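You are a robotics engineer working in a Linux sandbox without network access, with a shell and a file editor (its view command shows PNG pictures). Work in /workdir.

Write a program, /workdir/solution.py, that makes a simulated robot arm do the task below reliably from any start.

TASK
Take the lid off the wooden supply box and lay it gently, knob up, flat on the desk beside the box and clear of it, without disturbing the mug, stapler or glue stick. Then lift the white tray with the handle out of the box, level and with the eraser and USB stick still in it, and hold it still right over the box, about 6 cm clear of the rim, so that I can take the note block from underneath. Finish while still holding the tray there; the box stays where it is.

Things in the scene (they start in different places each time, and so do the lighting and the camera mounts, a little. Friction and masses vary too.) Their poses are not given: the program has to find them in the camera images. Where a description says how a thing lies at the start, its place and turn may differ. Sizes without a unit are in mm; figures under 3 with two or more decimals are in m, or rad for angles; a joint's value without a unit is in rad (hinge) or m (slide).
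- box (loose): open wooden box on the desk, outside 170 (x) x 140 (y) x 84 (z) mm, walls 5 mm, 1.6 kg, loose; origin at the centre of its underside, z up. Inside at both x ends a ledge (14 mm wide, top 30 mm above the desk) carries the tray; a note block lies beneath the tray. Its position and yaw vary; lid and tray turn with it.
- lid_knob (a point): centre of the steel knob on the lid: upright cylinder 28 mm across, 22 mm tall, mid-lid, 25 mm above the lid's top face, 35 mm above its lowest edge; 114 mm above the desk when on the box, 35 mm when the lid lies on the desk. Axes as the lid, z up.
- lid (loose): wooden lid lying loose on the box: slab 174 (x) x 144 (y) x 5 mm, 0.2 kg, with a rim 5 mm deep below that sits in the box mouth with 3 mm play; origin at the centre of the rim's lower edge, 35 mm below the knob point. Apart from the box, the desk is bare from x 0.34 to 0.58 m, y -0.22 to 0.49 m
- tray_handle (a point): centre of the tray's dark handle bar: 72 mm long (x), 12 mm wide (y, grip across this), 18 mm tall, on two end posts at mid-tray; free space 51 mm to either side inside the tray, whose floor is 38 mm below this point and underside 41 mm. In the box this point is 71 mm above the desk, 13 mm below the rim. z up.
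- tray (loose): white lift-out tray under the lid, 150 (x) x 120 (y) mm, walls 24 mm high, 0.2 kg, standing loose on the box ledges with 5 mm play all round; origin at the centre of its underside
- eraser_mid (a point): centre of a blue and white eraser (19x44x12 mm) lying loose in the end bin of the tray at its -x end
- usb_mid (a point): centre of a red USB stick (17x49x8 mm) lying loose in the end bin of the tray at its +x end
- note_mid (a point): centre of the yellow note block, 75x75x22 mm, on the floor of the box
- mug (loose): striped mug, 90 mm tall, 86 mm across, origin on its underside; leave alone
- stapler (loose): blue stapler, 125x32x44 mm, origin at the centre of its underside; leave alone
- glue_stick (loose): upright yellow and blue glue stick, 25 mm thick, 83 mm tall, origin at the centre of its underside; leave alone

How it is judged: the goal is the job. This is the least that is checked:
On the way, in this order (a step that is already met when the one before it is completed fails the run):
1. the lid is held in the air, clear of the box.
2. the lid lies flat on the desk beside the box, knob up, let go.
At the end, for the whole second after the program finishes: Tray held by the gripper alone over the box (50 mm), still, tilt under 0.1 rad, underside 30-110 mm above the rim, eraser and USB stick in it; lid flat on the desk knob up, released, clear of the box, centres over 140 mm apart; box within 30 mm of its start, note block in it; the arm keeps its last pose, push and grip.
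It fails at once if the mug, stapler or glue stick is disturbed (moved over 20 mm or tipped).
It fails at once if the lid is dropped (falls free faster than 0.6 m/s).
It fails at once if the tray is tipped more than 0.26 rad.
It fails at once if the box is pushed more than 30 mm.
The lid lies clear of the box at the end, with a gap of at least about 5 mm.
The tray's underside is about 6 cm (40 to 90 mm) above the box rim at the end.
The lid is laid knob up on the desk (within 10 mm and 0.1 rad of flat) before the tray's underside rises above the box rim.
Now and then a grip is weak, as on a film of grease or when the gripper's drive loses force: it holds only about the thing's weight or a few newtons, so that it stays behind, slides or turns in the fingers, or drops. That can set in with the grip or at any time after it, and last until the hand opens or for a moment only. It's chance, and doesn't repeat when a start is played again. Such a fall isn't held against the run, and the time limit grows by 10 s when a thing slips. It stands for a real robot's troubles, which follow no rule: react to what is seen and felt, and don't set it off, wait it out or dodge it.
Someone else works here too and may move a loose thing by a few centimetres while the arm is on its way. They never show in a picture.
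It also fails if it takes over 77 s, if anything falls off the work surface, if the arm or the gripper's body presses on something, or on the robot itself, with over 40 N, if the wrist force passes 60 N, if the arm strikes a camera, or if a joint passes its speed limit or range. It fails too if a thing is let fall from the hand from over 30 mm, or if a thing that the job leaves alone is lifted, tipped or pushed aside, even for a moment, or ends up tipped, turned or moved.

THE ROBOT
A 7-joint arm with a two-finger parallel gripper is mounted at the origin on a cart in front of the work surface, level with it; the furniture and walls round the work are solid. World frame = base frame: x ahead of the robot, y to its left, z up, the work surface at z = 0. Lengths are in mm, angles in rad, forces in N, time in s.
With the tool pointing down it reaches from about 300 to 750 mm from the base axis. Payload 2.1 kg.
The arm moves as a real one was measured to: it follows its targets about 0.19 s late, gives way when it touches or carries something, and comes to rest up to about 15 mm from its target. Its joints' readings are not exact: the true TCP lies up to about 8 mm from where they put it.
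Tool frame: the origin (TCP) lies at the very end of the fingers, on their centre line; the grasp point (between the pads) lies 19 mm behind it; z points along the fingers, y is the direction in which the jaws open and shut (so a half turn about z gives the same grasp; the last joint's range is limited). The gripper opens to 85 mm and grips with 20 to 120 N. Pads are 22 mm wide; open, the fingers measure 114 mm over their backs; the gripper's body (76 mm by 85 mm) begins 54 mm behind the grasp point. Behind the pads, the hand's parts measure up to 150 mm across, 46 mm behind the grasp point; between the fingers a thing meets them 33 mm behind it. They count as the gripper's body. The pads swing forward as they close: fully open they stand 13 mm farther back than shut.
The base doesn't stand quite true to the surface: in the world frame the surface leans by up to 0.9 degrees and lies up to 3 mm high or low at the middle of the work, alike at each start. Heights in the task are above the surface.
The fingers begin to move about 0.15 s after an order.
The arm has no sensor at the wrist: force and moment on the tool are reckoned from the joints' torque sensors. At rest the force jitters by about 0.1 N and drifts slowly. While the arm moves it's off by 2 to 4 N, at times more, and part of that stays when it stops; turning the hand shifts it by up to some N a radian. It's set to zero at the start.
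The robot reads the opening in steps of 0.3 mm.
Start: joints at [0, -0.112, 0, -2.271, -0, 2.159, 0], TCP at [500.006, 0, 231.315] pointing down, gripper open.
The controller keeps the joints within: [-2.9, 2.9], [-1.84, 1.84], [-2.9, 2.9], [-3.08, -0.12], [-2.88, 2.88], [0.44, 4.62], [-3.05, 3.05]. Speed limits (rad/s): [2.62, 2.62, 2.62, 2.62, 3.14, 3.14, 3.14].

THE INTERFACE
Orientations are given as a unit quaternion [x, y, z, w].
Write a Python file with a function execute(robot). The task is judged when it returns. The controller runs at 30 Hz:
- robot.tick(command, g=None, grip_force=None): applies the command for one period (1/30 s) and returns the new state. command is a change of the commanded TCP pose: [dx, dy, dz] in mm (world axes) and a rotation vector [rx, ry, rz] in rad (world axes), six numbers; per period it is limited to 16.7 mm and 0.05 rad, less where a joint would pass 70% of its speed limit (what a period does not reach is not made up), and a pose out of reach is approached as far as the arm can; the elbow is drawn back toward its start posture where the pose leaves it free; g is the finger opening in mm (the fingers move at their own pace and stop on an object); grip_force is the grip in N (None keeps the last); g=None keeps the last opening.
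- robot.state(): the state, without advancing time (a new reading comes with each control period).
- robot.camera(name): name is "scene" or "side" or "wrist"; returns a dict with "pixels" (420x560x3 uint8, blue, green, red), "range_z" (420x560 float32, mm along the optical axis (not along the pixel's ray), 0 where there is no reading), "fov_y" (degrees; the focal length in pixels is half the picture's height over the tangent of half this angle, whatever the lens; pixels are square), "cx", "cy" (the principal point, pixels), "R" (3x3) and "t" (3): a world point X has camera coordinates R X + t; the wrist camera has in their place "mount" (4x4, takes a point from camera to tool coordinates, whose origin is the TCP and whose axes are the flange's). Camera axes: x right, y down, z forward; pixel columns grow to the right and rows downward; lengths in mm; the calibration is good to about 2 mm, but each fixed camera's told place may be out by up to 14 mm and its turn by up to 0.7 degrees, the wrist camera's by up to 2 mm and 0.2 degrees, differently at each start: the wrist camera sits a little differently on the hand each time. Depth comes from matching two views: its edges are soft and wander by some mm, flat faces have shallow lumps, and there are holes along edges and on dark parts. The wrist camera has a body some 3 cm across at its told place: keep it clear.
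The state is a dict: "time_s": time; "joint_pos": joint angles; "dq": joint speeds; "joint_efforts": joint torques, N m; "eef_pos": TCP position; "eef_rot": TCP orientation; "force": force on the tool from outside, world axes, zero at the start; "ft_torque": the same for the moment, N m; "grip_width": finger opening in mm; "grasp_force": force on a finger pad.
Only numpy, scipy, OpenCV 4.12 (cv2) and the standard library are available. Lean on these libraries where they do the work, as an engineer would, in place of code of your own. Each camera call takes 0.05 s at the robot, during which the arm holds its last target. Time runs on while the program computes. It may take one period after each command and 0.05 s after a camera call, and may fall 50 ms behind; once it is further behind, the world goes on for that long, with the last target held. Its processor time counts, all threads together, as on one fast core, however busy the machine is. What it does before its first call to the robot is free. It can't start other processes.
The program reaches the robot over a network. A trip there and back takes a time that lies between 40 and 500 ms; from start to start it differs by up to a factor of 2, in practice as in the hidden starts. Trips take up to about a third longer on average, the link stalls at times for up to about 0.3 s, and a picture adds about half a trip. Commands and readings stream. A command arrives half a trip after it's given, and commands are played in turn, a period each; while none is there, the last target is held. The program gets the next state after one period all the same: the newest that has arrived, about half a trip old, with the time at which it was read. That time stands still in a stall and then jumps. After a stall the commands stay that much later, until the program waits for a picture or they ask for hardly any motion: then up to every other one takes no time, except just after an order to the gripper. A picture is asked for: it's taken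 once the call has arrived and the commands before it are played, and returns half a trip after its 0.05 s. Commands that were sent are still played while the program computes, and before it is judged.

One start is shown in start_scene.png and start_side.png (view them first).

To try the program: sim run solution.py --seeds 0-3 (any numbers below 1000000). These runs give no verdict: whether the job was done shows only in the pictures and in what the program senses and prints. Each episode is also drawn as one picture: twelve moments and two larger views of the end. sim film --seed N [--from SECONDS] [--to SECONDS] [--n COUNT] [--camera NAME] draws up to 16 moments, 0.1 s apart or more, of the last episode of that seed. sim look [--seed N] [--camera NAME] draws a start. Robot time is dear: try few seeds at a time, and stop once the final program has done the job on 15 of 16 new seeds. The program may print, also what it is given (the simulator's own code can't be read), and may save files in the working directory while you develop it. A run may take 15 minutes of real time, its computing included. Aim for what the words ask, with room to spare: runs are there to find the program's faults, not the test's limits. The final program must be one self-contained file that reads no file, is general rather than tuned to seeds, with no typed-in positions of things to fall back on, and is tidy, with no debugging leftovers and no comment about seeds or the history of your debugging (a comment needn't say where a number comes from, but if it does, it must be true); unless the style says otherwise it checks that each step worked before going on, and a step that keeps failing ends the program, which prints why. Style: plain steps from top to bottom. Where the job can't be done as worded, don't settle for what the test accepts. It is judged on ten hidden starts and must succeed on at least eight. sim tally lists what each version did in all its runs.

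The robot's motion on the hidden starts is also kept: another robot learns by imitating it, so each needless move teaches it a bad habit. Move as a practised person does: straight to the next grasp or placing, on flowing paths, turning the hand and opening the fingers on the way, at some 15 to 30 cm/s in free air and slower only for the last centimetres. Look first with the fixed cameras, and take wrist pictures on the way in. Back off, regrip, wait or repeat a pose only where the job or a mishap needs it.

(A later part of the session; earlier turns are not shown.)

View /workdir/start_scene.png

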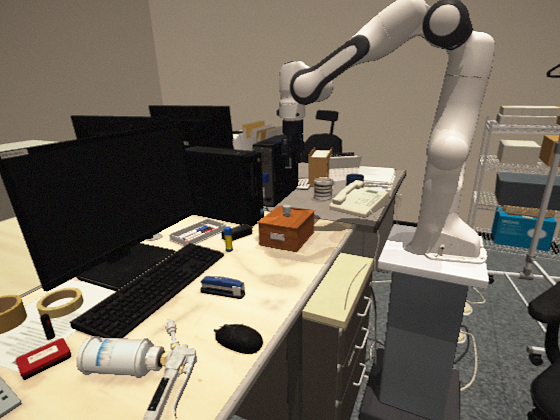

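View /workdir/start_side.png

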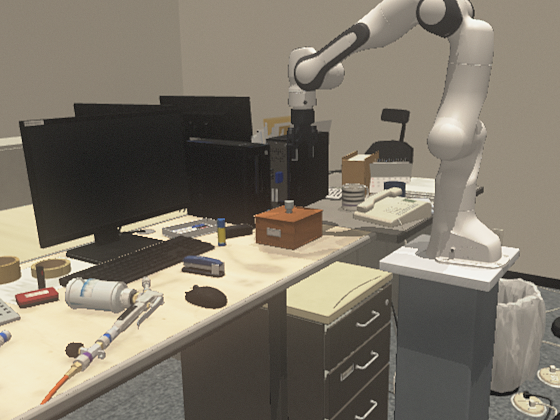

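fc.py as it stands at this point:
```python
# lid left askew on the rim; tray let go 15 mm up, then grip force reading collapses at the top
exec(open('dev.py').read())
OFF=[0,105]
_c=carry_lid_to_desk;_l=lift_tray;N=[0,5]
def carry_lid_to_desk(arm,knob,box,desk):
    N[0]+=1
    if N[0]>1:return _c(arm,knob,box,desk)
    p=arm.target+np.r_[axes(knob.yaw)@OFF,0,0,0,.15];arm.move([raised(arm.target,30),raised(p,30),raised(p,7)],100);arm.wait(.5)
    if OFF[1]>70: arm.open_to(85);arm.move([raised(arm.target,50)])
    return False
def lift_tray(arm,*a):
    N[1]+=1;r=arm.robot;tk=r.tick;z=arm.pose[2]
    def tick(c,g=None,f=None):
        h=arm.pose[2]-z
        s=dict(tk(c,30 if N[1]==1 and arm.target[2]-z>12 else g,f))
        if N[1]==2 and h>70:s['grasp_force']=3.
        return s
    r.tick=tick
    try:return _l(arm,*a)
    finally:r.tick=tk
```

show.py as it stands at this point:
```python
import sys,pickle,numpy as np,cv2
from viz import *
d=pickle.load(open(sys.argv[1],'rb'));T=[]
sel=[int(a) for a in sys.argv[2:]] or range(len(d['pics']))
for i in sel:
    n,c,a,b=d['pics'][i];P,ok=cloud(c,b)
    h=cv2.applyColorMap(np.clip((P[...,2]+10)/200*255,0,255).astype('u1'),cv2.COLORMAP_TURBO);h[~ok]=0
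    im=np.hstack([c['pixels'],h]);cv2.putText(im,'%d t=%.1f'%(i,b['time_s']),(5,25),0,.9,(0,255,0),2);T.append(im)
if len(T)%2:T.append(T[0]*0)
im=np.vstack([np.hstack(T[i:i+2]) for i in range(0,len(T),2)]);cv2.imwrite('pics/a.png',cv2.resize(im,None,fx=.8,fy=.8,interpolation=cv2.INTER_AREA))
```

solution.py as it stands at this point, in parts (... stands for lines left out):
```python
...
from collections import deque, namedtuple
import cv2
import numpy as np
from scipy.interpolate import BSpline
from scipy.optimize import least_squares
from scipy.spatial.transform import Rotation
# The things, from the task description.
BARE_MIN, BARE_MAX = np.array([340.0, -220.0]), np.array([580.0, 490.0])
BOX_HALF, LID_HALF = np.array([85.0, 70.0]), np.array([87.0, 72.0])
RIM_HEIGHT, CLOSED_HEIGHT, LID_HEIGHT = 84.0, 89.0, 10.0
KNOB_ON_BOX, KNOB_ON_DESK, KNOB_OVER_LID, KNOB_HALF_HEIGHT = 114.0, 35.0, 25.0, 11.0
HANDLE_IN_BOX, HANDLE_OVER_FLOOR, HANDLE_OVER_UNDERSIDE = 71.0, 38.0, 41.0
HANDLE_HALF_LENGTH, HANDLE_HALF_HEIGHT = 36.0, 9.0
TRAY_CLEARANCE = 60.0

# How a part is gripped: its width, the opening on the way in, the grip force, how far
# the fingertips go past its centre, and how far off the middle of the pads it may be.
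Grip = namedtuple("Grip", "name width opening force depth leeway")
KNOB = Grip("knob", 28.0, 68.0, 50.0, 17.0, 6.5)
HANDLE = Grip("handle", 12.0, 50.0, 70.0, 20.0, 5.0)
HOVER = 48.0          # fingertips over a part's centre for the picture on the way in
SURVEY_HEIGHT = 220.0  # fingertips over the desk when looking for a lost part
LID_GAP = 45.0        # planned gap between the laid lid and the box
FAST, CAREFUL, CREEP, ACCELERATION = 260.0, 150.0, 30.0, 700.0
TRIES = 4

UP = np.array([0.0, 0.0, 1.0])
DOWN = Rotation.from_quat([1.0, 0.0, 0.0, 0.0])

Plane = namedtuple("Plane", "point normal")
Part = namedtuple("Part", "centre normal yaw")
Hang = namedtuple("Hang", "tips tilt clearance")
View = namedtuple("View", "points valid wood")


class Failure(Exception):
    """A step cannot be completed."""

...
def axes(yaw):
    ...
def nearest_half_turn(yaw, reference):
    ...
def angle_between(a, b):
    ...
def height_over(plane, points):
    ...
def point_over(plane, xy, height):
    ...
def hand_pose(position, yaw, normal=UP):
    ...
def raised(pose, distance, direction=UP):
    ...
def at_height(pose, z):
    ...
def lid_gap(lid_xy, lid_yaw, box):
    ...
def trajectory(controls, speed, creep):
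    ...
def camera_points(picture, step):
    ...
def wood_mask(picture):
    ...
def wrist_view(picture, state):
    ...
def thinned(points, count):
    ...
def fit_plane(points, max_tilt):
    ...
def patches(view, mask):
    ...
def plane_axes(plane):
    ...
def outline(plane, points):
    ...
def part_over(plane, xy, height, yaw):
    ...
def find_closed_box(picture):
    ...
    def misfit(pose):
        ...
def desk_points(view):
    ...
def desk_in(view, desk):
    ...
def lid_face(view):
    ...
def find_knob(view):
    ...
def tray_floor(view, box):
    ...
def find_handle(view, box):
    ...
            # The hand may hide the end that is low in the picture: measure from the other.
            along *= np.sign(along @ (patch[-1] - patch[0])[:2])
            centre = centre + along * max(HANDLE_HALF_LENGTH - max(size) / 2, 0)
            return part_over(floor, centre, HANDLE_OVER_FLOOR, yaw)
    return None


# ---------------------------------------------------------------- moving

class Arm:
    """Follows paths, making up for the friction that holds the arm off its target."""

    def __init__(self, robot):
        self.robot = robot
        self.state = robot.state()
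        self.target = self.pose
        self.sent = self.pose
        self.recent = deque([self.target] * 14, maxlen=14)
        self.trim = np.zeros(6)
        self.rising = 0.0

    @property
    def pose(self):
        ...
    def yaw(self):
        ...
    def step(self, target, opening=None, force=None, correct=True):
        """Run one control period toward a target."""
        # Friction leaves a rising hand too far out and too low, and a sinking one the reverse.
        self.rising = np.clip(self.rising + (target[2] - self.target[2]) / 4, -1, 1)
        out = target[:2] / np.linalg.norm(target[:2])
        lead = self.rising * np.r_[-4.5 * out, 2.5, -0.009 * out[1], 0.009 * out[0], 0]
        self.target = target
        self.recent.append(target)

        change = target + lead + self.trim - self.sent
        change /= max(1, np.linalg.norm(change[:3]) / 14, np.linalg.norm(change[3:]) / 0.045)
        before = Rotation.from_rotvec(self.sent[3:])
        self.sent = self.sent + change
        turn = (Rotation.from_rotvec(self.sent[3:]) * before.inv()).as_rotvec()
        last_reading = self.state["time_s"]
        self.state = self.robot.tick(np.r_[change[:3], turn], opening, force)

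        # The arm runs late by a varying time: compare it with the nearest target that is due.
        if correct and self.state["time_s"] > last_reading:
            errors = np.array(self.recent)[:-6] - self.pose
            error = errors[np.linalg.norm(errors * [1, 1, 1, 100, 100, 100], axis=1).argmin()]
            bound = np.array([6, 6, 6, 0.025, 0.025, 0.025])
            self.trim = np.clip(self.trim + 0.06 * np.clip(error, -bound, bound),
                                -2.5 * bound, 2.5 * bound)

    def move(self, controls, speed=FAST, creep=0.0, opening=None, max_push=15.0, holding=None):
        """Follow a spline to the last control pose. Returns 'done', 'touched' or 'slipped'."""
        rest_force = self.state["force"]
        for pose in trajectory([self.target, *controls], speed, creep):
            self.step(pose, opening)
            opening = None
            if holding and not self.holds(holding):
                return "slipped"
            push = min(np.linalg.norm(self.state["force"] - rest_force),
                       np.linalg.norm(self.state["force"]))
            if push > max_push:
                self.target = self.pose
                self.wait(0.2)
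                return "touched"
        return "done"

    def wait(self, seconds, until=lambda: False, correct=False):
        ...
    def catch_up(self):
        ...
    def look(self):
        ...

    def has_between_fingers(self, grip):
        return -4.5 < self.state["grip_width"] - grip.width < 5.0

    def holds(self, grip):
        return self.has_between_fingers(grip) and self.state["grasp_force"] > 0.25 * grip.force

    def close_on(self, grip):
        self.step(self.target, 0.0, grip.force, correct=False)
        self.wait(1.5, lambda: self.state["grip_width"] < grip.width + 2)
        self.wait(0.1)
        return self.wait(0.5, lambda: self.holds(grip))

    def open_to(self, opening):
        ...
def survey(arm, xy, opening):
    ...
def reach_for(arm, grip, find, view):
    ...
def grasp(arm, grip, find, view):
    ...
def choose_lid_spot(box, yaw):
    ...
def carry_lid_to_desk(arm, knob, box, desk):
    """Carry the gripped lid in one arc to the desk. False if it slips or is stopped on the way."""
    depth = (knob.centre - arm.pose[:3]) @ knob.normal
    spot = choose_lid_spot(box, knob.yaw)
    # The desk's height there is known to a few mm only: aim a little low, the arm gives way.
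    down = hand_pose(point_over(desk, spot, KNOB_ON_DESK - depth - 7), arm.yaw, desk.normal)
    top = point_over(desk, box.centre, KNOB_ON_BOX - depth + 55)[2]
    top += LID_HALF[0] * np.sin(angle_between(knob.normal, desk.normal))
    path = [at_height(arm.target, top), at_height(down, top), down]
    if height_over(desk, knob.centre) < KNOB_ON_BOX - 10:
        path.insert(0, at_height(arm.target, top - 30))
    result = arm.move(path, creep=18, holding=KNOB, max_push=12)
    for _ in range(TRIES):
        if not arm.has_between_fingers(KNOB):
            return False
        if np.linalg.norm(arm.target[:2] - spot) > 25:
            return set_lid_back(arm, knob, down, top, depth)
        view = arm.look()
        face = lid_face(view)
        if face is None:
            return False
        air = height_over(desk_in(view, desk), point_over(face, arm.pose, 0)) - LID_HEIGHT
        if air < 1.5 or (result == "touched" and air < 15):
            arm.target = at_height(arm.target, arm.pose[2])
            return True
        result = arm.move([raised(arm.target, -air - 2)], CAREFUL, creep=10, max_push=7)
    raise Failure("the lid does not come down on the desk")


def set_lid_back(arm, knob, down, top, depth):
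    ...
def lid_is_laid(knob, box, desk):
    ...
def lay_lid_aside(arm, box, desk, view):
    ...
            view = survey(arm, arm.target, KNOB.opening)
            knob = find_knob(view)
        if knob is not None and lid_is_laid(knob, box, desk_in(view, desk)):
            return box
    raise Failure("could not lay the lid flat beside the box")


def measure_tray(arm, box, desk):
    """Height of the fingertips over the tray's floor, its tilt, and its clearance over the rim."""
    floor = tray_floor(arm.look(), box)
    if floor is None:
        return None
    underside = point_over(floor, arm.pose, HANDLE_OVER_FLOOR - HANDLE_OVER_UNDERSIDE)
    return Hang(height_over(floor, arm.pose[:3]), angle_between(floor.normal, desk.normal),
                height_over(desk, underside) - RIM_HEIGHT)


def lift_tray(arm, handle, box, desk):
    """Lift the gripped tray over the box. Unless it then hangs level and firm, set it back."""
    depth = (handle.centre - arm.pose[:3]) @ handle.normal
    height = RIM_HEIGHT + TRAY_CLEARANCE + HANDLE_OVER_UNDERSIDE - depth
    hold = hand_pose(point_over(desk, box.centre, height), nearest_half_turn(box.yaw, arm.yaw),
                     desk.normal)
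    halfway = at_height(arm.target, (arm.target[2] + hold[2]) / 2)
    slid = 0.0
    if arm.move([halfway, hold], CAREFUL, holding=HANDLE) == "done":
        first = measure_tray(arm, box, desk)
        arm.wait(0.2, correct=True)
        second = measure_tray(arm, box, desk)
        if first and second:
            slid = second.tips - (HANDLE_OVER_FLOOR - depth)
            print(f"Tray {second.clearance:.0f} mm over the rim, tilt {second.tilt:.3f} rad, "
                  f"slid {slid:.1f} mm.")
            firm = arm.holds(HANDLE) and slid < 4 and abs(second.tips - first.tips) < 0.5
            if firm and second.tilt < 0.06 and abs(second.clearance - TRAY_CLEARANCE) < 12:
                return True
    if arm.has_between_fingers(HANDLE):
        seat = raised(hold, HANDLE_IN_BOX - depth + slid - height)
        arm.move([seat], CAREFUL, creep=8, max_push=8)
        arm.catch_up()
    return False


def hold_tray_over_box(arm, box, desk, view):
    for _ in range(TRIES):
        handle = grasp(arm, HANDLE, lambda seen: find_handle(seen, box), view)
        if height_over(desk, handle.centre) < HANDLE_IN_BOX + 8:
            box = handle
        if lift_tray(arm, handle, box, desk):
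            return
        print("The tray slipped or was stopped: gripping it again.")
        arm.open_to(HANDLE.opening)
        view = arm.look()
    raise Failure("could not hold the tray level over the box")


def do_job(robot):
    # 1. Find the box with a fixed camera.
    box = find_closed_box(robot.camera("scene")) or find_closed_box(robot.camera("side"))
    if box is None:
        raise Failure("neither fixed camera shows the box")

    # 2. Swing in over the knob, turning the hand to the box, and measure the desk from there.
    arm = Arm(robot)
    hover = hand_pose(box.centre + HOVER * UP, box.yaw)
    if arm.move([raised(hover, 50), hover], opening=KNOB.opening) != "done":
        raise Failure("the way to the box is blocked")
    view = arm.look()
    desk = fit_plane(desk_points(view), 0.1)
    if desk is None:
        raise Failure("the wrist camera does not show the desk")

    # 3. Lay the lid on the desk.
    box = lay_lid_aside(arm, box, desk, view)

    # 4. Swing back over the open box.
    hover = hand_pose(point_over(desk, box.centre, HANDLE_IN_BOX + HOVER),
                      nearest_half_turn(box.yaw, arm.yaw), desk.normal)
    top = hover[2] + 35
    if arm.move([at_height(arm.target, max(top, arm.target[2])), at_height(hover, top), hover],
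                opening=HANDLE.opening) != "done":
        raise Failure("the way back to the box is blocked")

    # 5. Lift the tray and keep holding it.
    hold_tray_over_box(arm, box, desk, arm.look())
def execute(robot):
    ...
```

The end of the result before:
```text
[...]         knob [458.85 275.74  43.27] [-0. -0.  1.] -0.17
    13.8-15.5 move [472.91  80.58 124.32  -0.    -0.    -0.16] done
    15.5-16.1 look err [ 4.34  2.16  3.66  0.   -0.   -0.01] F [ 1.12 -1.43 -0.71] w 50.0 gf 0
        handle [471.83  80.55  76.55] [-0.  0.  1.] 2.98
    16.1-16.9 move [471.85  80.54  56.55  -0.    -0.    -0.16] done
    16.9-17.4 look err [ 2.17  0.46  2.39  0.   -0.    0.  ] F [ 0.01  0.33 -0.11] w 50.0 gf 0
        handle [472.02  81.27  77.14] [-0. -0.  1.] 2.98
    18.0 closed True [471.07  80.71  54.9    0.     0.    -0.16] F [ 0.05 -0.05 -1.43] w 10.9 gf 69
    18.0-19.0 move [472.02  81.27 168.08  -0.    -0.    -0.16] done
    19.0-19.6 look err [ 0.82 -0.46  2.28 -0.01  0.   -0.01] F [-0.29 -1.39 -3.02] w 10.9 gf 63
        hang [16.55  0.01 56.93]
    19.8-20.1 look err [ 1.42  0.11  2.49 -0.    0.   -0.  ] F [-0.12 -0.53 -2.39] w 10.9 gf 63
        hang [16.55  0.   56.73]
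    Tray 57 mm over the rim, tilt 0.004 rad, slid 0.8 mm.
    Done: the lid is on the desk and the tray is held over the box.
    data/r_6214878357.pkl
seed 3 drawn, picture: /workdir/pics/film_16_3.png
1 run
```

```bash
cd /workdir; sed 's/OFF=\[15,35\]/OFF=[0,80]/; s/N=\[0,0\]/N=[0,1]/; s/h>70/h>35/; s/0,0,0,.15\]/0,0,0,0]/' fb.py > fc.py
cat > fd.py <<'E'
exec(open('dev.py').read())
_c=carry_lid_to_desk;N=[0]
def carry_lid_to_desk(arm,*a):
    N[0]+=1;r=arm.robot;tk=r.tick;p=arm.pose
    def tick(c,g=None,f=None):
        s=dict(tk(c,g,f));d=np.linalg.norm((arm.pose-p)[:3])
        if N[0]==1 and d>8 or N[0]==2 and d>70:s['grasp_force']=3.
        return s
    r.tick=tick
    try:return _c(arm,*a)
    finally:r.tick=tk
E
sim run fc.py --seeds 6 | grep -v look; sim run fd.py --seeds 2 | grep -v look
python3 -c "
import pickle
L=pickle.load(open('data/r_6214878357.pkl','rb'))['log'];print([(round(l['time_s'],1),round(l['grasp_force'])) for l in L[-55::2]])"
```

```text
seed 6: ran (16.93 s)
  peaks (forces smoothed over 0.04 s; joint_speed as a share of its limit): {'wrist_N': 11.74, 'joint_speed': 0.17}
  printed:
    0.1-0.9 move [538.73  41.15 162.     0.     0.    -0.14] done
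        knob [527.79  26.51 119.49] [0.   0.01 1.  ] -0.16
    1.7-2.5 move [527.78  26.42 102.49  -0.01   0.    -0.16] done
        knob [527.27  27.4  119.21] [0. 0. 1.] -0.16
    3.6 closed True [528.46  27.77 106.3   -0.     0.    -0.16] F [ 1.17 -0.32  2.01] w 26.1 gf 50
    3.6-4.8 move [540.29 105.44 109.49  -0.01   0.    -0.16] done
    5.9-6.5 move [540.29 105.44 159.49  -0.01   0.    -0.16] done
        knob [538.53 199.11  42.12] [-0.02  0.01  1.  ] -0.31
    7.0-7.8 move [527.27  27.4  124.12  -0.     0.    -0.16] done
        handle [524.8   27.95  76.26] [0. 0. 1.] 2.99
    8.3-9.1 move [524.8   27.93  56.26  -0.     0.    -0.15] done
        handle [524.38  29.36  76.34] [0. 0. 1.] 2.99
    10.2 closed True [522.72  29.04  56.18  -0.     0.    -0.15] F [-1.78 -1.15  6.19] w 10.9 gf 71
    10.2-11.0 move [524.38  29.36 169.95  -0.     0.    -0.15] slipped
    11.0-12.2 move [524.38  29.36  55.95  -0.     0.    -0.15] done
    The tray slipped or was stopped: gripping it again.
        handle [527.72  28.56  76.13] [0. 0. 1.] 2.98
    13.6 closed True [527.46  29.85  56.65   0.    -0.    -0.16] F [-0.67 -2.26  1.99] w 10.9 gf 70
    13.6-14.6 move [527.72  28.56 170.64  -0.     0.    -0.16] done
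        hang [18.6   0.   56.71]
        hang [18.62  0.   56.61]
    Tray 57 mm over the rim, tilt 0.001 rad, slid 0.1 mm.
    Done: the lid is on the desk and the tray is held over the box.
    data/r_6571378104.pkl
seed 6 drawn, picture: /workdir/pics/film_17_6.png
1 run
seed 2: ran (22.94 s, 0.05 s of it while the program computed)
  peaks (forces smoothed over 0.04 s; joint_speed as a share of its limit): {'wrist_N': 21.74, 'joint_speed': 0.37}
  printed:
    0.2-1.4 move [424.38 136.23 162.     0.     0.     0.4 ] done
        knob [428.83 119.41 118.93] [ 0. -0.  1.] 0.42
    2.0-2.9 move [428.82 119.43 101.93   0.     0.     0.42] done
        knob [429.63 122.5  119.69] [-0. -0.  1.] 0.40
    4.1 closed True [427.18 121.04 104.01   0.01  -0.     0.42] F [ 1.4  -0.52  0.53] w 26.3 gf 49
    4.1-4.8 move [460.   -68.22  16.56   0.     0.     0.42] slipped
    4.8-6.7 move [460.   -68.22  16.56   0.     0.     0.42] done
        knob [465.33 -70.45  37.4 ] [ 0.01 -0.    1.  ] 0.40
    7.6-9.2 move [429.63 122.5  123.55   0.     0.     0.4 ] done
        handle [429.12 121.38  75.8 ] [ 0. -0.  1.] 0.42
    9.9-10.7 move [429.11 121.42  55.8    0.    -0.     0.42] done
        handle [428.42 124.57  75.73] [ 0. -0.  1.] 0.41
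    11.9 closed True [428.64 121.84  53.45   0.     0.     0.42] F [ 0.48 -0.52 -0.55] w 10.9 gf 68
    11.9-12.9 move [428.42 124.57 167.29   0.     0.     0.41] done
        hang [15.76  0.02 57.91]
        hang [19.31  0.02 54.07]
    Tray 54 mm over the rim, tilt 0.017 rad, slid 3.6 mm.
    14.0-15.1 move [428.42 124.57  56.87   0.     0.     0.41] touched
    The tray slipped or was stopped: gripping it again.
        handle [424.9  124.    87.13] [-0.26 -0.11  0.96] 0.42
    16.0-17.3 move [430.   126.26  67.92   0.06  -0.28   0.41] done
        handle [424.54 126.79  86.69] [-0.26 -0.12  0.96] 0.41
    18.9 closed True [428.29 129.67  65.33   0.06  -0.28   0.43] F [-3.88  2.93  5.49] w 10.9 gf 69
    18.9-20.0 move [428.42 124.57 167.76   0.     0.     0.41] done
        hang [15.71  0.02 66.88]
        hang [15.55  0.02 65.03]
    Tray 65 mm over the rim, tilt 0.018 rad, slid -0.7 mm.
    Done: the lid is on the desk and the tray is held over the box.
    data/r_6608354945.pkl
seed 2 drawn, picture: /workdir/pics/film_18_2.png
1 run
[(17.8, 0), (17.8, 0), (17.9, 0), (17.9, 69), (18.0, 69), (18.1, 69), (18.1, 69), (18.2, 69), (18.3, 69), (18.4, 69), (18.4, 69), (18.5, 69), (18.6, 69), (18.6, 69), (18.7, 69), (18.7, 69), (18.8, 66), (18.9, 63), (18.9, 63), (19.0, 63), (19.1, 63), (19.1, 63), (19.2, 63), (19.3, 63), (19.3, 63), (19.7, 63), (19.7, 63), (19.8, 63)]
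```

```bash
cd /workdir; python3 show.py data/r_6608354945.pkl 5 6 7 8; python3 -c "
import pickle,numpy as np
np.set_printoptions(precision=1,suppress=True)
L=pickle.load(open('data/r_6608354945.pkl','rb'))['log']
for l in [l for l in L if 11.7<l['time_s']<15.9][::2]:print('%.2f'%l['time_s'],l['eef_pos'],l['cum'][:3]+[499.6,0,229.2],l['force'],'%.1f %.1f'%(l['grip_width'],l['grasp_force']))"
```

View /workdir/pics/a.png

```text
11.72 [428.3 121.5  53.2] [432.9 122.2  53.9] [ 0.6 -0.7  0.4] 31.7 0.0
11.79 [428.3 121.5  53.2] [432.9 122.2  53.9] [ 0.8 -0.6  0.5] 21.8 0.0
11.86 [428.3 121.8  53.3] [432.9 122.2  53.9] [ 0.5 -2.9  4.1] 11.7 7.3
11.92 [428.7 121.9  53.6] [432.9 122.2  53.9] [ 0.8 -0.7 -1.7] 10.9 68.1
11.98 [428.6 121.8  53.5] [432.3 122.   54.8] [ 0.6 -0.2 -0.1] 10.9 68.3
12.05 [428.6 121.8  53.4] [429.2 121.1  59.8] [ 0.6 -0.5  0.7] 10.9 68.5
12.12 [428.6 121.8  53.4] [424.4 119.7  69. ] [ 0.4 -0.4  1.3] 10.9 68.6
12.18 [428.6 121.8  53.4] [424.4 119.7  78.4] [ 0.3 -0.4  1.6] 10.9 68.6
12.25 [428.6 121.8  53.4] [424.4 119.8  88.6] [ 0.2 -0.5  2.1] 10.9 68.7
12.32 [428.7 121.8  53.5] [424.5 119.9  98.8] [ 0.9 -0.5 -1.4] 10.9 68.2
12.38 [428.4 121.8  54. ] [424.5 120.  109. ] [ 0.7 -0.5 -2.7] 10.9 68.1
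12.46 [427.2 121.3  56.6] [424.5 120.3 119.1] [ 0.5 -0.4 -3.4] 10.9 68.1
12.52 [426.5 120.8  60.9] [424.7 120.6 129.1] [ 1.1 -0.4 -4.4] 10.9 68.1
12.58 [426.2 120.2  68.6] [424.9 121.1 139.1] [-0.1 -0.4 -4.5] 10.9 68.1
12.66 [426.6 119.8  79.9] [425.2 121.6 149.1] [ 0.5 -0.7 -3. ] 10.9 68.1
12.72 [427.2 119.6  89.8] [425.4 122.3 158.8] [ 0.5 -0.1 -3. ] 10.9 68.1
12.78 [428.  119.4 101.6] [425.5 123.  166.4] [ 0.2  0.9 -3.3] 10.9 68.1
12.86 [428.6 119.3 114.8] [425.5 123.5 170.8] [-0.1 -0.3 -2.1] 10.9 68.1
12.92 [428.9 119.2 124.6] [425.5 124.  172.3] [ 0.1 -0.6 -2.6] 10.9 68.1
12.97 [429.  119.2 133.9] [425.5 124.4 172.2] [ 0.   0.6 -3.3] 10.9 68.1
13.05 [429.2 119.3 145.1] [425.5 124.9 172.3] [ 1.1  0.6 -2.9] 10.9 68.1
13.12 [429.3 119.6 153.6] [425.4 125.4 172.3] [ 0.  -0.3 -2. ] 10.9 68.1
13.18 [429.3 120.  159.9] [425.3 125.9 172.3] [-0.4 -0.1 -1.7] 10.9 68.1
13.25 [429.1 120.5 163.7] [425.2 126.4 172.3] [-0.6  0.1 -1.6] 10.9 68.1
13.60 [427.9 122.2 165.2] [425.2 126.8 172.5] [-0.4 -0.1 -1.8] 11.7 20.4
13.68 [427.7 122.3 165.1] [425.3 127.  172.7] [-0.   0.  -2.4] 10.6 73.6
13.74 [427.6 122.3 165.1] [425.4 127.3 173. ] [ 0.1  0.1 -2.7] 10.6 73.7
14.11 [426.8 122.9 164.9] [427.1 128.  170.8] [ 0.3  0.1 -3. ] 10.6 73.7
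14.17 [426.7 122.9 164.9] [432.2 129.6 163.8] [ 0.5  0.1 -2.9] 10.6 73.7
14.23 [426.7 123.  164.9] [434.5 130.5 155.4] [ 0.5  0.1 -3. ] 10.6 73.7
14.31 [426.7 123.  164.9] [434.8 130.7 146. ] [ 0.5  0.3 -3. ] 10.6 73.7
14.35 [426.7 123.  164.9] [435.  130.9 136.3] [ 0.4  0.1 -2.9] 10.6 73.7
14.43 [426.5 123.2 164.1] [435.2 131.  126.5] [ 0.1  0.1 -2.4] 10.6 73.7
14.50 [427.2 123.8 161.3] [435.4 131.2 116.8] [ 0.2 -0.2 -1.9] 10.6 73.7
14.57 [428.7 124.5 156.4] [435.5 131.3 106.9] [ 0.1  0.9 -1.2] 10.6 73.7
14.64 [430.1 125.3 148.6] [435.4 131.2  97.3] [ 1.3  0.6 -1.6] 10.6 73.7
14.70 [430.9 125.8 140.9] [435.2 131.1  87.6] [ 0.8 -0.5 -2.6] 10.6 73.7
14.77 [431.4 126.2 130.9] [434.9 131.   80. ] [ 0.1  1.2 -2.8] 10.6 73.7
14.82 [431.5 126.5 121.7] [434.5 130.8  74.5] [-0.1 -0.7 -2.5] 10.6 73.7
14.90 [431.4 126.7 109.7] [434.1 130.5  70.5] [-6.3 -2.2  9. ] 10.6 75.5
14.97 [433.5 127.2 102.5] [436.  131.9  98.4] [-5.8 -1.3 14. ] 10.9 76.9
15.03 [435.4 127.6 100.8] [436.9 132.6 111.2] [-9.  -2.  18.8] 10.9 77.8
15.10 [436.6 127.8 100.5] [436.9 132.6 111.2] [-9.3 -1.7 19.2] 10.9 77.7
15.17 [437.  127.9 100.2] [436.6 132.5 111.6] [-10.1  -2.1  19.4] 10.9 77.9
15.23 [437.7 128.2 101.8] [436.3 132.4 112. ] [-2.5 -0.3  4.6] 10.6 75.5
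15.30 [437.7 128.5 103.8] [436.3 132.4 112. ] [-0.   0.9 -2.5] 10.6 74.4
15.38 [437.3 128.8 104.4] [436.3 132.4 112. ] [ 0.5  1.2 -2.7] 10.6 74.4
15.43 [436.9 128.8 104.5] [436.3 132.4 112. ] [ 0.8  1.  -2.6] 10.6 74.4
15.51 [436.2 128.8 104.3] [436.3 132.4 112. ] [-0.1  1.3  0.2] 13.3 0.0
15.57 [436.6 128.9 104.7] [436.3 132.4 112. ] [-0.2  1.3  0.8] 21.5 0.0
15.63 [437.5 129.1 105.4] [436.3 132.4 112. ] [0.  1.1 0.4] 31.7 0.0
15.71 [438.3 129.3 106.1] [436.3 132.4 112. ] [0.1 0.7 0.5] 42.8 0.0
```

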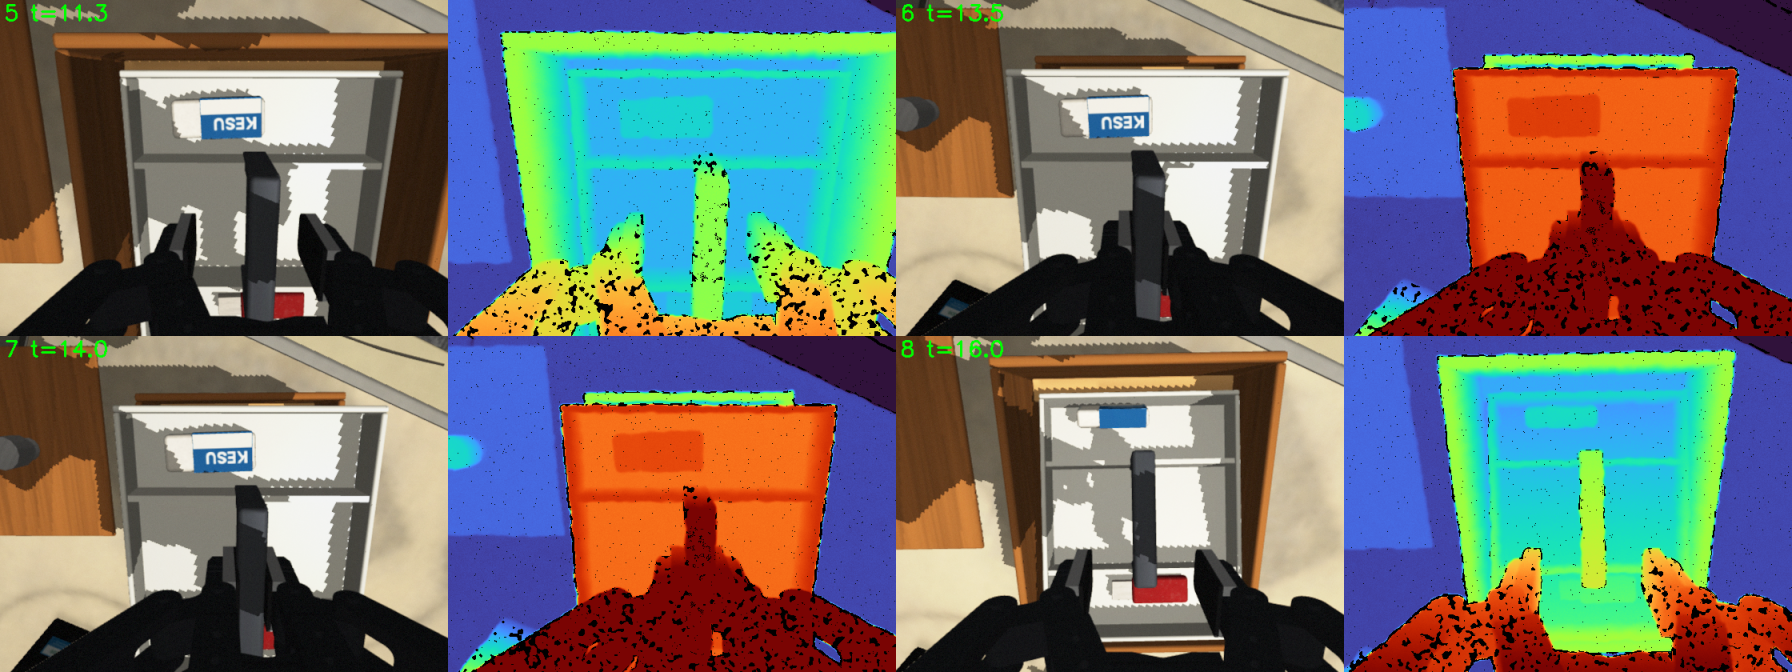

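```bash
cd /workdir; python3 - <<'E'
s=open('solution.py').read()
def rep(a,b):
    global s
    assert s.count(a)==1,a
    s=s.replace(a,b)
rep("-4.5 * out, 2.5","-3.7 * out, 2.5")
rep("TRAY_CLEARANCE = 60.0","TRAY_HALF, TRAY_WALL_OVER_FLOOR, TRAY_CLEARANCE = np.array([75.0, 60.0]), 21.0, 60.0")
rep('Hang = namedtuple("Hang", "tips tilt clearance")','Hang = namedtuple("Hang", "depth normal clearance")')
rep('''max_push=15.0, holding=None):''','''max_push=15.0, slipped=None):''')
rep("if holding and not self.holds(holding):","if slipped and slipped():")
rep("arm.move(path, creep=18, holding=KNOB, max_push=12)","arm.move(path, creep=18, max_push=12, slipped=lambda: not arm.has_between_fingers(KNOB))")
rep('''        self.rising = 0.0
''','''        self.rising = 0.0
        self.last_firm = 0.0
''')
rep('''    def close_on(''','''    def is_losing(self, grip):
        """Whether the part is gone, or the grip has been weak for more than a moment."""
        if self.holds(grip):
            self.last_firm = self.state["time_s"]
        return not self.has_between_fingers(grip) or self.state["time_s"] - self.last_firm > 0.3

    def close_on(''')
rep('''# ---------------------------------------------------------------- moving''','''def centre_from_end(points, yaw, half):
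    """Centre of a rectangle from points on its -x end, or None if that end is partly hidden."""
    if len(points) < 100:
        return None
    along, across = (points[:, :2] @ axes(yaw)).T
    end = np.percentile(along, 2)
    left, right = np.percentile(across[along < end + 8], [1, 99])
    if abs(right - left - 2 * half[1]) > 10:
        return None
    return axes(yaw) @ [end + half[0], (left + right) / 2]


def tray_to_mouth(view, box, desk, yaw):
    """The shift that centres the held tray on the box's mouth; zero if it cannot be seen."""
    floor = tray_floor(view, box)
    if floor is None:
        return np.zeros(6)
    rim = view.wood & (abs(height_over(desk, view.points) - RIM_HEIGHT) < 6)
    wall = ~view.wood & (abs(height_over(floor, view.points) - TRAY_WALL_OVER_FLOOR) < 6)
    mouth = centre_from_end(view.points[view.valid & rim], yaw, BOX_HALF)
    tray = centre_from_end(view.points[view.valid & wall], yaw, TRAY_HALF)
    return np.zeros(6) if mouth is None or tray is None else np.r_[mouth - tray, np.zeros(4)]


# ---------------------------------------------------------------- moving''')
a=s.index("def measure_tray");b=s.index("def hold_tray_over_box")
s=s[:a]+'''def measure_tray(arm, box, desk):
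    """How deep the handle is in the fingers, the tray's normal, and its height over the rim."""
    floor = tray_floor(arm.look(), box)
    if floor is None or not arm.has_between_fingers(HANDLE):
        return None
    underside = point_over(floor, arm.pose, HANDLE_OVER_FLOOR - HANDLE_OVER_UNDERSIDE)
    return Hang(HANDLE_OVER_FLOOR - height_over(floor, arm.pose[:3]), floor.normal,
                height_over(desk, underside) - RIM_HEIGHT)


def tray_hangs_well(arm, box, desk):
    """Check that the lifted tray stays put in the fingers; make up for a slip that has stopped."""
    before, slips = measure_tray(arm, box, desk), 0
    for _ in range(TRIES):
        now = before and measure_tray(arm, box, desk)
        if now is None or now.depth < 2:
            return False
        moved = (abs(now.depth - before.depth) > 0.5
                 or angle_between(now.normal, before.normal) > 0.025)
        tilt = angle_between(now.normal, desk.normal)
        before = now
        if moved or not arm.holds(HANDLE):
            slips += 1
            if slips == 2:
                return False
        elif tilt < 0.05 and abs(now.clearance - TRAY_CLEARANCE) < 9:
            print(f"The tray is {now.clearance:.0f} mm over the rim, tilted {tilt:.3f} rad.")
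            return True
        else:
            print("The tray has shifted in the fingers: correcting its height and tilt.")
            level = Rotation.align_vectors([desk.normal], [now.normal])[0]
            arm.move([np.r_[arm.target[:3] + (TRAY_CLEARANCE - now.clearance) * UP,
                            (level * Rotation.from_rotvec(arm.target[3:])).as_rotvec()]], CAREFUL)
            arm.wait(0.3, correct=True)
            before = measure_tray(arm, box, desk)
    return False


def set_tray_back(arm, seat, box, desk):
    """Lower the tray onto its ledges, lining it up with the mouth first if it is above the rim."""
    rim_level = RIM_HEIGHT - (HANDLE_IN_BOX - HANDLE_OVER_UNDERSIDE)
    for _ in range(TRIES):
        if arm.target[2] - seat[2] > rim_level - 15:
            arm.move([raised(seat, rim_level + 30)], CAREFUL, max_push=6)
            arm.wait(0.3, correct=True)
            shift = tray_to_mouth(arm.look(), box, desk, arm.yaw)
            seat = np.r_[arm.pose[:2], seat[2:]] + shift if shift.any() else seat
        result = arm.move([at_height(seat, arm.target[2] - 5), raised(seat, 25), seat], 80.0,
                          creep=5, max_push=6, slipped=lambda: not arm.has_between_fingers(HANDLE))
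        arm.catch_up()
        if result == "slipped" or arm.pose[2] - seat[2] < rim_level - 22:
            return
    raise Failure("the tray is slipping and does not go back into the box")


def lift_tray(arm, handle, box, desk):
    """Lift the gripped tray over the box. Unless it then hangs level and firm, set it back."""
    along = axes(box.yaw)[:, 0]
    in_hand = arm.pose[:3] - handle.centre
    xy = box.centre[:2] + along * (in_hand[:2] @ along)
    seat = hand_pose(point_over(desk, xy, HANDLE_IN_BOX + in_hand @ handle.normal),
                     nearest_half_turn(box.yaw, arm.yaw), desk.normal)
    hold = raised(seat, RIM_HEIGHT + TRAY_CLEARANCE + HANDLE_OVER_UNDERSIDE - HANDLE_IN_BOX)
    halfway = at_height(arm.target, (arm.target[2] + hold[2]) / 2)
    result = arm.move([halfway, hold], CAREFUL, slipped=lambda: arm.is_losing(HANDLE))
    if result == "done" and tray_hangs_well(arm, box, desk):
        return True
    if arm.has_between_fingers(HANDLE):
        set_tray_back(arm, seat, box, desk)
    return False


'''+s[b:]
rep('''    along = axes(box.yaw)[:, 0]
    in_hand = arm.pose[:3] - handle.centre
    xy = box.centre[:2] + along * (in_hand[:2] @ along)
''','''    along = axes(box.yaw)[:, 0]
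    in_hand = arm.pose[:3] - handle.centre
    xy = box.centre[:2] + along * (in_hand @ plane_axes(handle) @ along)
''')
rep('''        result = arm.move([at_height(seat, arm.target[2] - 5), raised(seat, 25), seat], 80.0,
                          creep=5, max_push=6, slipped=lambda: not arm.has_between_fingers(HANDLE))
''','''        drop = arm.target[2] - seat[2]
        result = arm.move([raised(seat, 0.95 * drop), raised(seat, 0.7 * drop), seat], CAREFUL / 2,
                          creep=5, max_push=6, slipped=lambda: not arm.has_between_fingers(HANDLE))
''')
open('solution.py','w').write(s)
E
python3 - <<'E'
import pickle,glob,numpy as np
from solution import *
np.set_printoptions(precision=1,suppress=True)
for f in sorted(glob.glob('data/r_*')):
    P=pickle.load(open(f,'rb'))['pics'];desk=fit_plane(desk_points(wrist_view(P[1][1],P[1][3])),.1);o=[]
    for i in(-4,-2,-1):
        s=P[i][3];yaw=(Rotation.from_quat(s['eef_rot'])*DOWN.inv()).as_rotvec()[2]
        o.append(tray_to_mouth(wrist_view(P[i][1],s),Part(s['eef_pos'],UP,yaw),desk,yaw)[:2]@axes(yaw))
    print(f,*o)
E
cat > fe.py <<'E'
# grip reads weak: first low in the box, then above the rim, then the check at the top fails
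exec(open('dev.py').read())
_l=lift_tray;N=[0];_w=tray_hangs_well;_t=tray_to_mouth
def tray_to_mouth(*a):
    r=_t(*a);print('    shift',r[:2]);return r
def tray_hangs_well(arm,*a):
    if N[0]==4: arm.move([arm.target+np.r_[0,0,-12,axes(arm.yaw)[:,1]*.1,0]],60);arm.wait(.5)
    return _w(arm,*a) and N[0]>3
def lift_tray(arm,*a):
    N[0]+=1;r=arm.robot;tk=r.tick;n=[0]
    def tick(c,g=None,f=None):
        s=dict(tk(c,g,f));n[0]+=1
        if N[0]==1 and n[0]>1 or N[0]==2 and n[0]>14:s['grasp_force']=3.
        return s
    r.tick=tick
    try:return _l(arm,*a)
    finally:r.tick=tk
E
sim run fe.py --seeds 4-5 | grep -v "look\|knob"
```

```text
data/r_5798690568.pkl [0. 0.] [0. 0.] [ 1.4 -6.2]
data/r_5799081413.pkl [0. 0.] [0. 0.] [0. 0.]
data/r_6067966654.pkl [ 1.9 -0.8] [ 2.9 -2.5] [ 2.7 -1.7]
data/r_6069696504.pkl [0. 0.] [-1.1  0.2] [-1.3 -0.8]
data/r_6070494062.pkl [ 0.1 -0.8] [0. 0.] [0. 0.]
data/r_6070677029.pkl [0. 0.] [1.1 3.6] [0.7 3.8]
data/r_6082380972.pkl [ 2.7 -0. ] [0. 0.] [0. 0.]
data/r_6087709414.pkl [0. 0.] [0. 0.] [0. 0.]
data/r_6161895674.pkl [0. 0.] [1.7 1.9] [1.6 1.7]
data/r_6188362674.pkl [0. 0.] [3.2 0.3] [2.2 1.4]
data/r_6214878357.pkl [0. 0.] [ 1.4 -0.7] [ 2.2 -0.8]
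data/r_6571378104.pkl [0. 0.] [ 2.6 -2.3] [ 2.5 -2.2]
data/r_6608354945.pkl [-4.4 -4.7] [-3.  -3.9] [-4.  -3.8]
seed 4: stopped at 21.37 s: the program stopped with an error, or used up its computing time (21.37 s)
  peaks (forces smoothed over 0.04 s; joint_speed as a share of its limit): {'wrist_N': 9.97, 'joint_speed': 0.34}
  printed:
    Traceback (most recent call last):
      File "<string>", line 20, in execute
      File "<string>", line 663, in execute
      File "<string>", line 657, in do_job
      File "<string>", line 621, in hold_tray_over_box
      File "/workdir/fe.py", line 16, in lift_tray
        try:return _l(arm,*a)
                   ~~^^^^^^^^
      File "<string>", line 609, in lift_tray
      File "/workdir/fe.py", line 8, in tray_hangs_well
        return _w(arm,*a) and N[0]>3
               ~~^^^^^^^^
      File "<string>", line 555, in tray_hangs_well
      File "<string>", line 16, in measure_tray
    ValueError: setting an array element with a sequence. The requested array has an inhomogeneous shape after 1 dimensions. The detected shape was (3,) + inhomogeneous part.
    0.2-1.7 move [450.58 225.96 162.     0.     0.    -0.74] done
    2.3-3.1 move [453.17 218.01 102.01  -0.    -0.    -0.73] done
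    4.3 closed True [454.01 220.11 101.37   0.     0.    -0.74] F [0.92 3.1  1.88] w 26.3 gf 50
    4.3-6.8 move [458.83 -37.33  15.48  -0.    -0.    -0.73] done
    8.0-9.8 move [452.69 219.58 123.71  -0.    -0.    -0.73] done
        handle [454.87 217.53  77.23] [-0.01  0.    1.  ] 2.41
    10.3-11.1 move [454.99 217.52  57.23   0.    -0.01  -0.73] done
        handle [451.7  220.24  75.85] [-0. -0.  1.] 2.42
    12.2 closed True [455.92 218.4   55.83  -0.    -0.    -0.73] F [0.23 4.14 0.86] w 10.9 gf 69
    12.2-12.5 move [455.01 217.34 169.7   -0.    -0.    -0.72] slipped
    12.5-13.2 move [455.01 217.34  55.7   -0.    -0.    -0.72] done
    The tray slipped or was stopped: gripping it again.
        handle [448.91 217.42  75.84] [-0. -0.  1.] 2.42
    14.7 closed True [453.67 215.32  56.08  -0.    -0.01  -0.72] F [0.68 3.67 0.28] w 10.9 gf 69
    14.7-15.5 move [452.67 214.13 169.97  -0.    -0.    -0.72] slipped
    15.5-15.7 move [452.67 214.13 139.97  -0.    -0.    -0.72] done
        shift [4.34 2.16]
    16.3-17.7 move [456.09 216.5   55.97  -0.    -0.    -0.72] done
    The tray slipped or was stopped: gripping it again.
        handle [451.77 219.21  75.87] [-0. -0.  1.] 2.43
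    18.5-18.7 move [451.8  219.27  55.87   0.    -0.    -0.71] done
        handle [451.2  220.61  75.77] [ 0. -0.  1.] 2.43
    18.9-19.0 move [451.17 220.71  55.77   0.     0.    -0.71] done
        handle [451.72 219.67  75.88] [-0. -0.  1.] 2.43
    19.8 closed True [454.7  221.19  56.3    0.01   0.    -0.71] F [0.34 2.76 2.37] w 10.9 gf 69
    19.8-20.8 move [452.66 218.84 170.14  -0.    -0.    -0.72] done
    data/r_6695338550.pkl
seed 5: stopped at 23.17 s: the program stopped with an error, or used up its computing time (23.17 s)
  peaks (forces smoothed over 0.04 s; joint_speed as a share of its limit): {'wrist_N': 7.32, 'joint_speed': 0.36}
  printed:
    Traceback (most recent call last):
      File "<string>", line 20, in execute
      File "<string>", line 663, in execute
      File "<string>", line 657, in do_job
      File "<string>", line 621, in hold_tray_over_box
      File "/workdir/fe.py", line 16, in lift_tray
        try:return _l(arm,*a)
                   ~~^^^^^^^^
      File "<string>", line 609, in lift_tray
      File "/workdir/fe.py", line 8, in tray_hangs_well
        return _w(arm,*a) and N[0]>3
               ~~^^^^^^^^
      File "<string>", line 555, in tray_hangs_well
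      File "<string>", line 16, in measure_tray
    ValueError: setting an array element with a sequence. The requested array has an inhomogeneous shape after 1 dimensions. The detected shape was (3,) + inhomogeneous part.
    0.2-2.3 move [427.31 174.68 162.     0.     0.    -1.54] done
    2.9-3.7 move [415.51 172.   101.48   0.     0.    -1.55] done
    4.9 closed True [415.59 175.91 101.59   0.01   0.02  -1.56] F [ 4.   -3.25  0.21] w 26.3 gf 49
    4.9-7.4 move [460.   -42.2   14.6    0.     0.    -1.55] done
    8.2-9.9 move [414.44 173.67 123.06   0.     0.    -1.55] done
        handle [415.96 171.45  76.08] [-0. -0.  1.] 1.59
    10.6-11.3 move [416.03 171.51  56.08   0.01  -0.    -1.55] done
        handle [413.69 174.38  75.82] [ 0. -0.  1.] 1.60
    12.5 closed True [414.94 171.7   53.87   0.     0.01  -1.55] F [ 4.22 -1.74 -1.85] w 10.9 gf 68
    12.5-12.8 move [413.78 171.6  167.12   0.     0.    -1.54] slipped
    12.8-13.4 move [413.78 171.6  137.12   0.     0.    -1.54] done
        shift [1.37 1.71]
    14.0-15.3 move [414.83 172.33  53.12   0.     0.    -1.54] done
    The tray slipped or was stopped: gripping it again.
        handle [416.62 177.21  75.75] [-0. -0.  1.] 1.60
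    17.0 closed True [418.06 174.73  56.32   0.01   0.01  -1.54] F [ 3.13 -2.8   2.5 ] w 10.9 gf 69
    17.0-17.8 move [416.68 174.6  169.65   0.     0.    -1.55] slipped
    17.8-18.1 move [416.68 174.6  139.65   0.     0.    -1.55] done
        shift [ 3.91 -1.65]
    18.6-20.0 move [415.28 171.65  55.65   0.     0.    -1.55] done
    The tray slipped or was stopped: gripping it again.
        handle [414.87 173.99  75.73] [ 0.   -0.01  1.  ] 1.59
    21.6 closed True [417.34 171.96  56.95   0.    -0.    -1.55] F [ 4.86 -2.69 -0.18] w 10.9 gf 68
    21.6-22.6 move [414.91 171.8  170.3    0.     0.    -1.55] done
    data/r_6696509496.pkl
seed 4 drawn, picture: /workdir/pics/film_20_4.png
seed 5 drawn, picture: /workdir/pics/film_20_5.png
2 run
```

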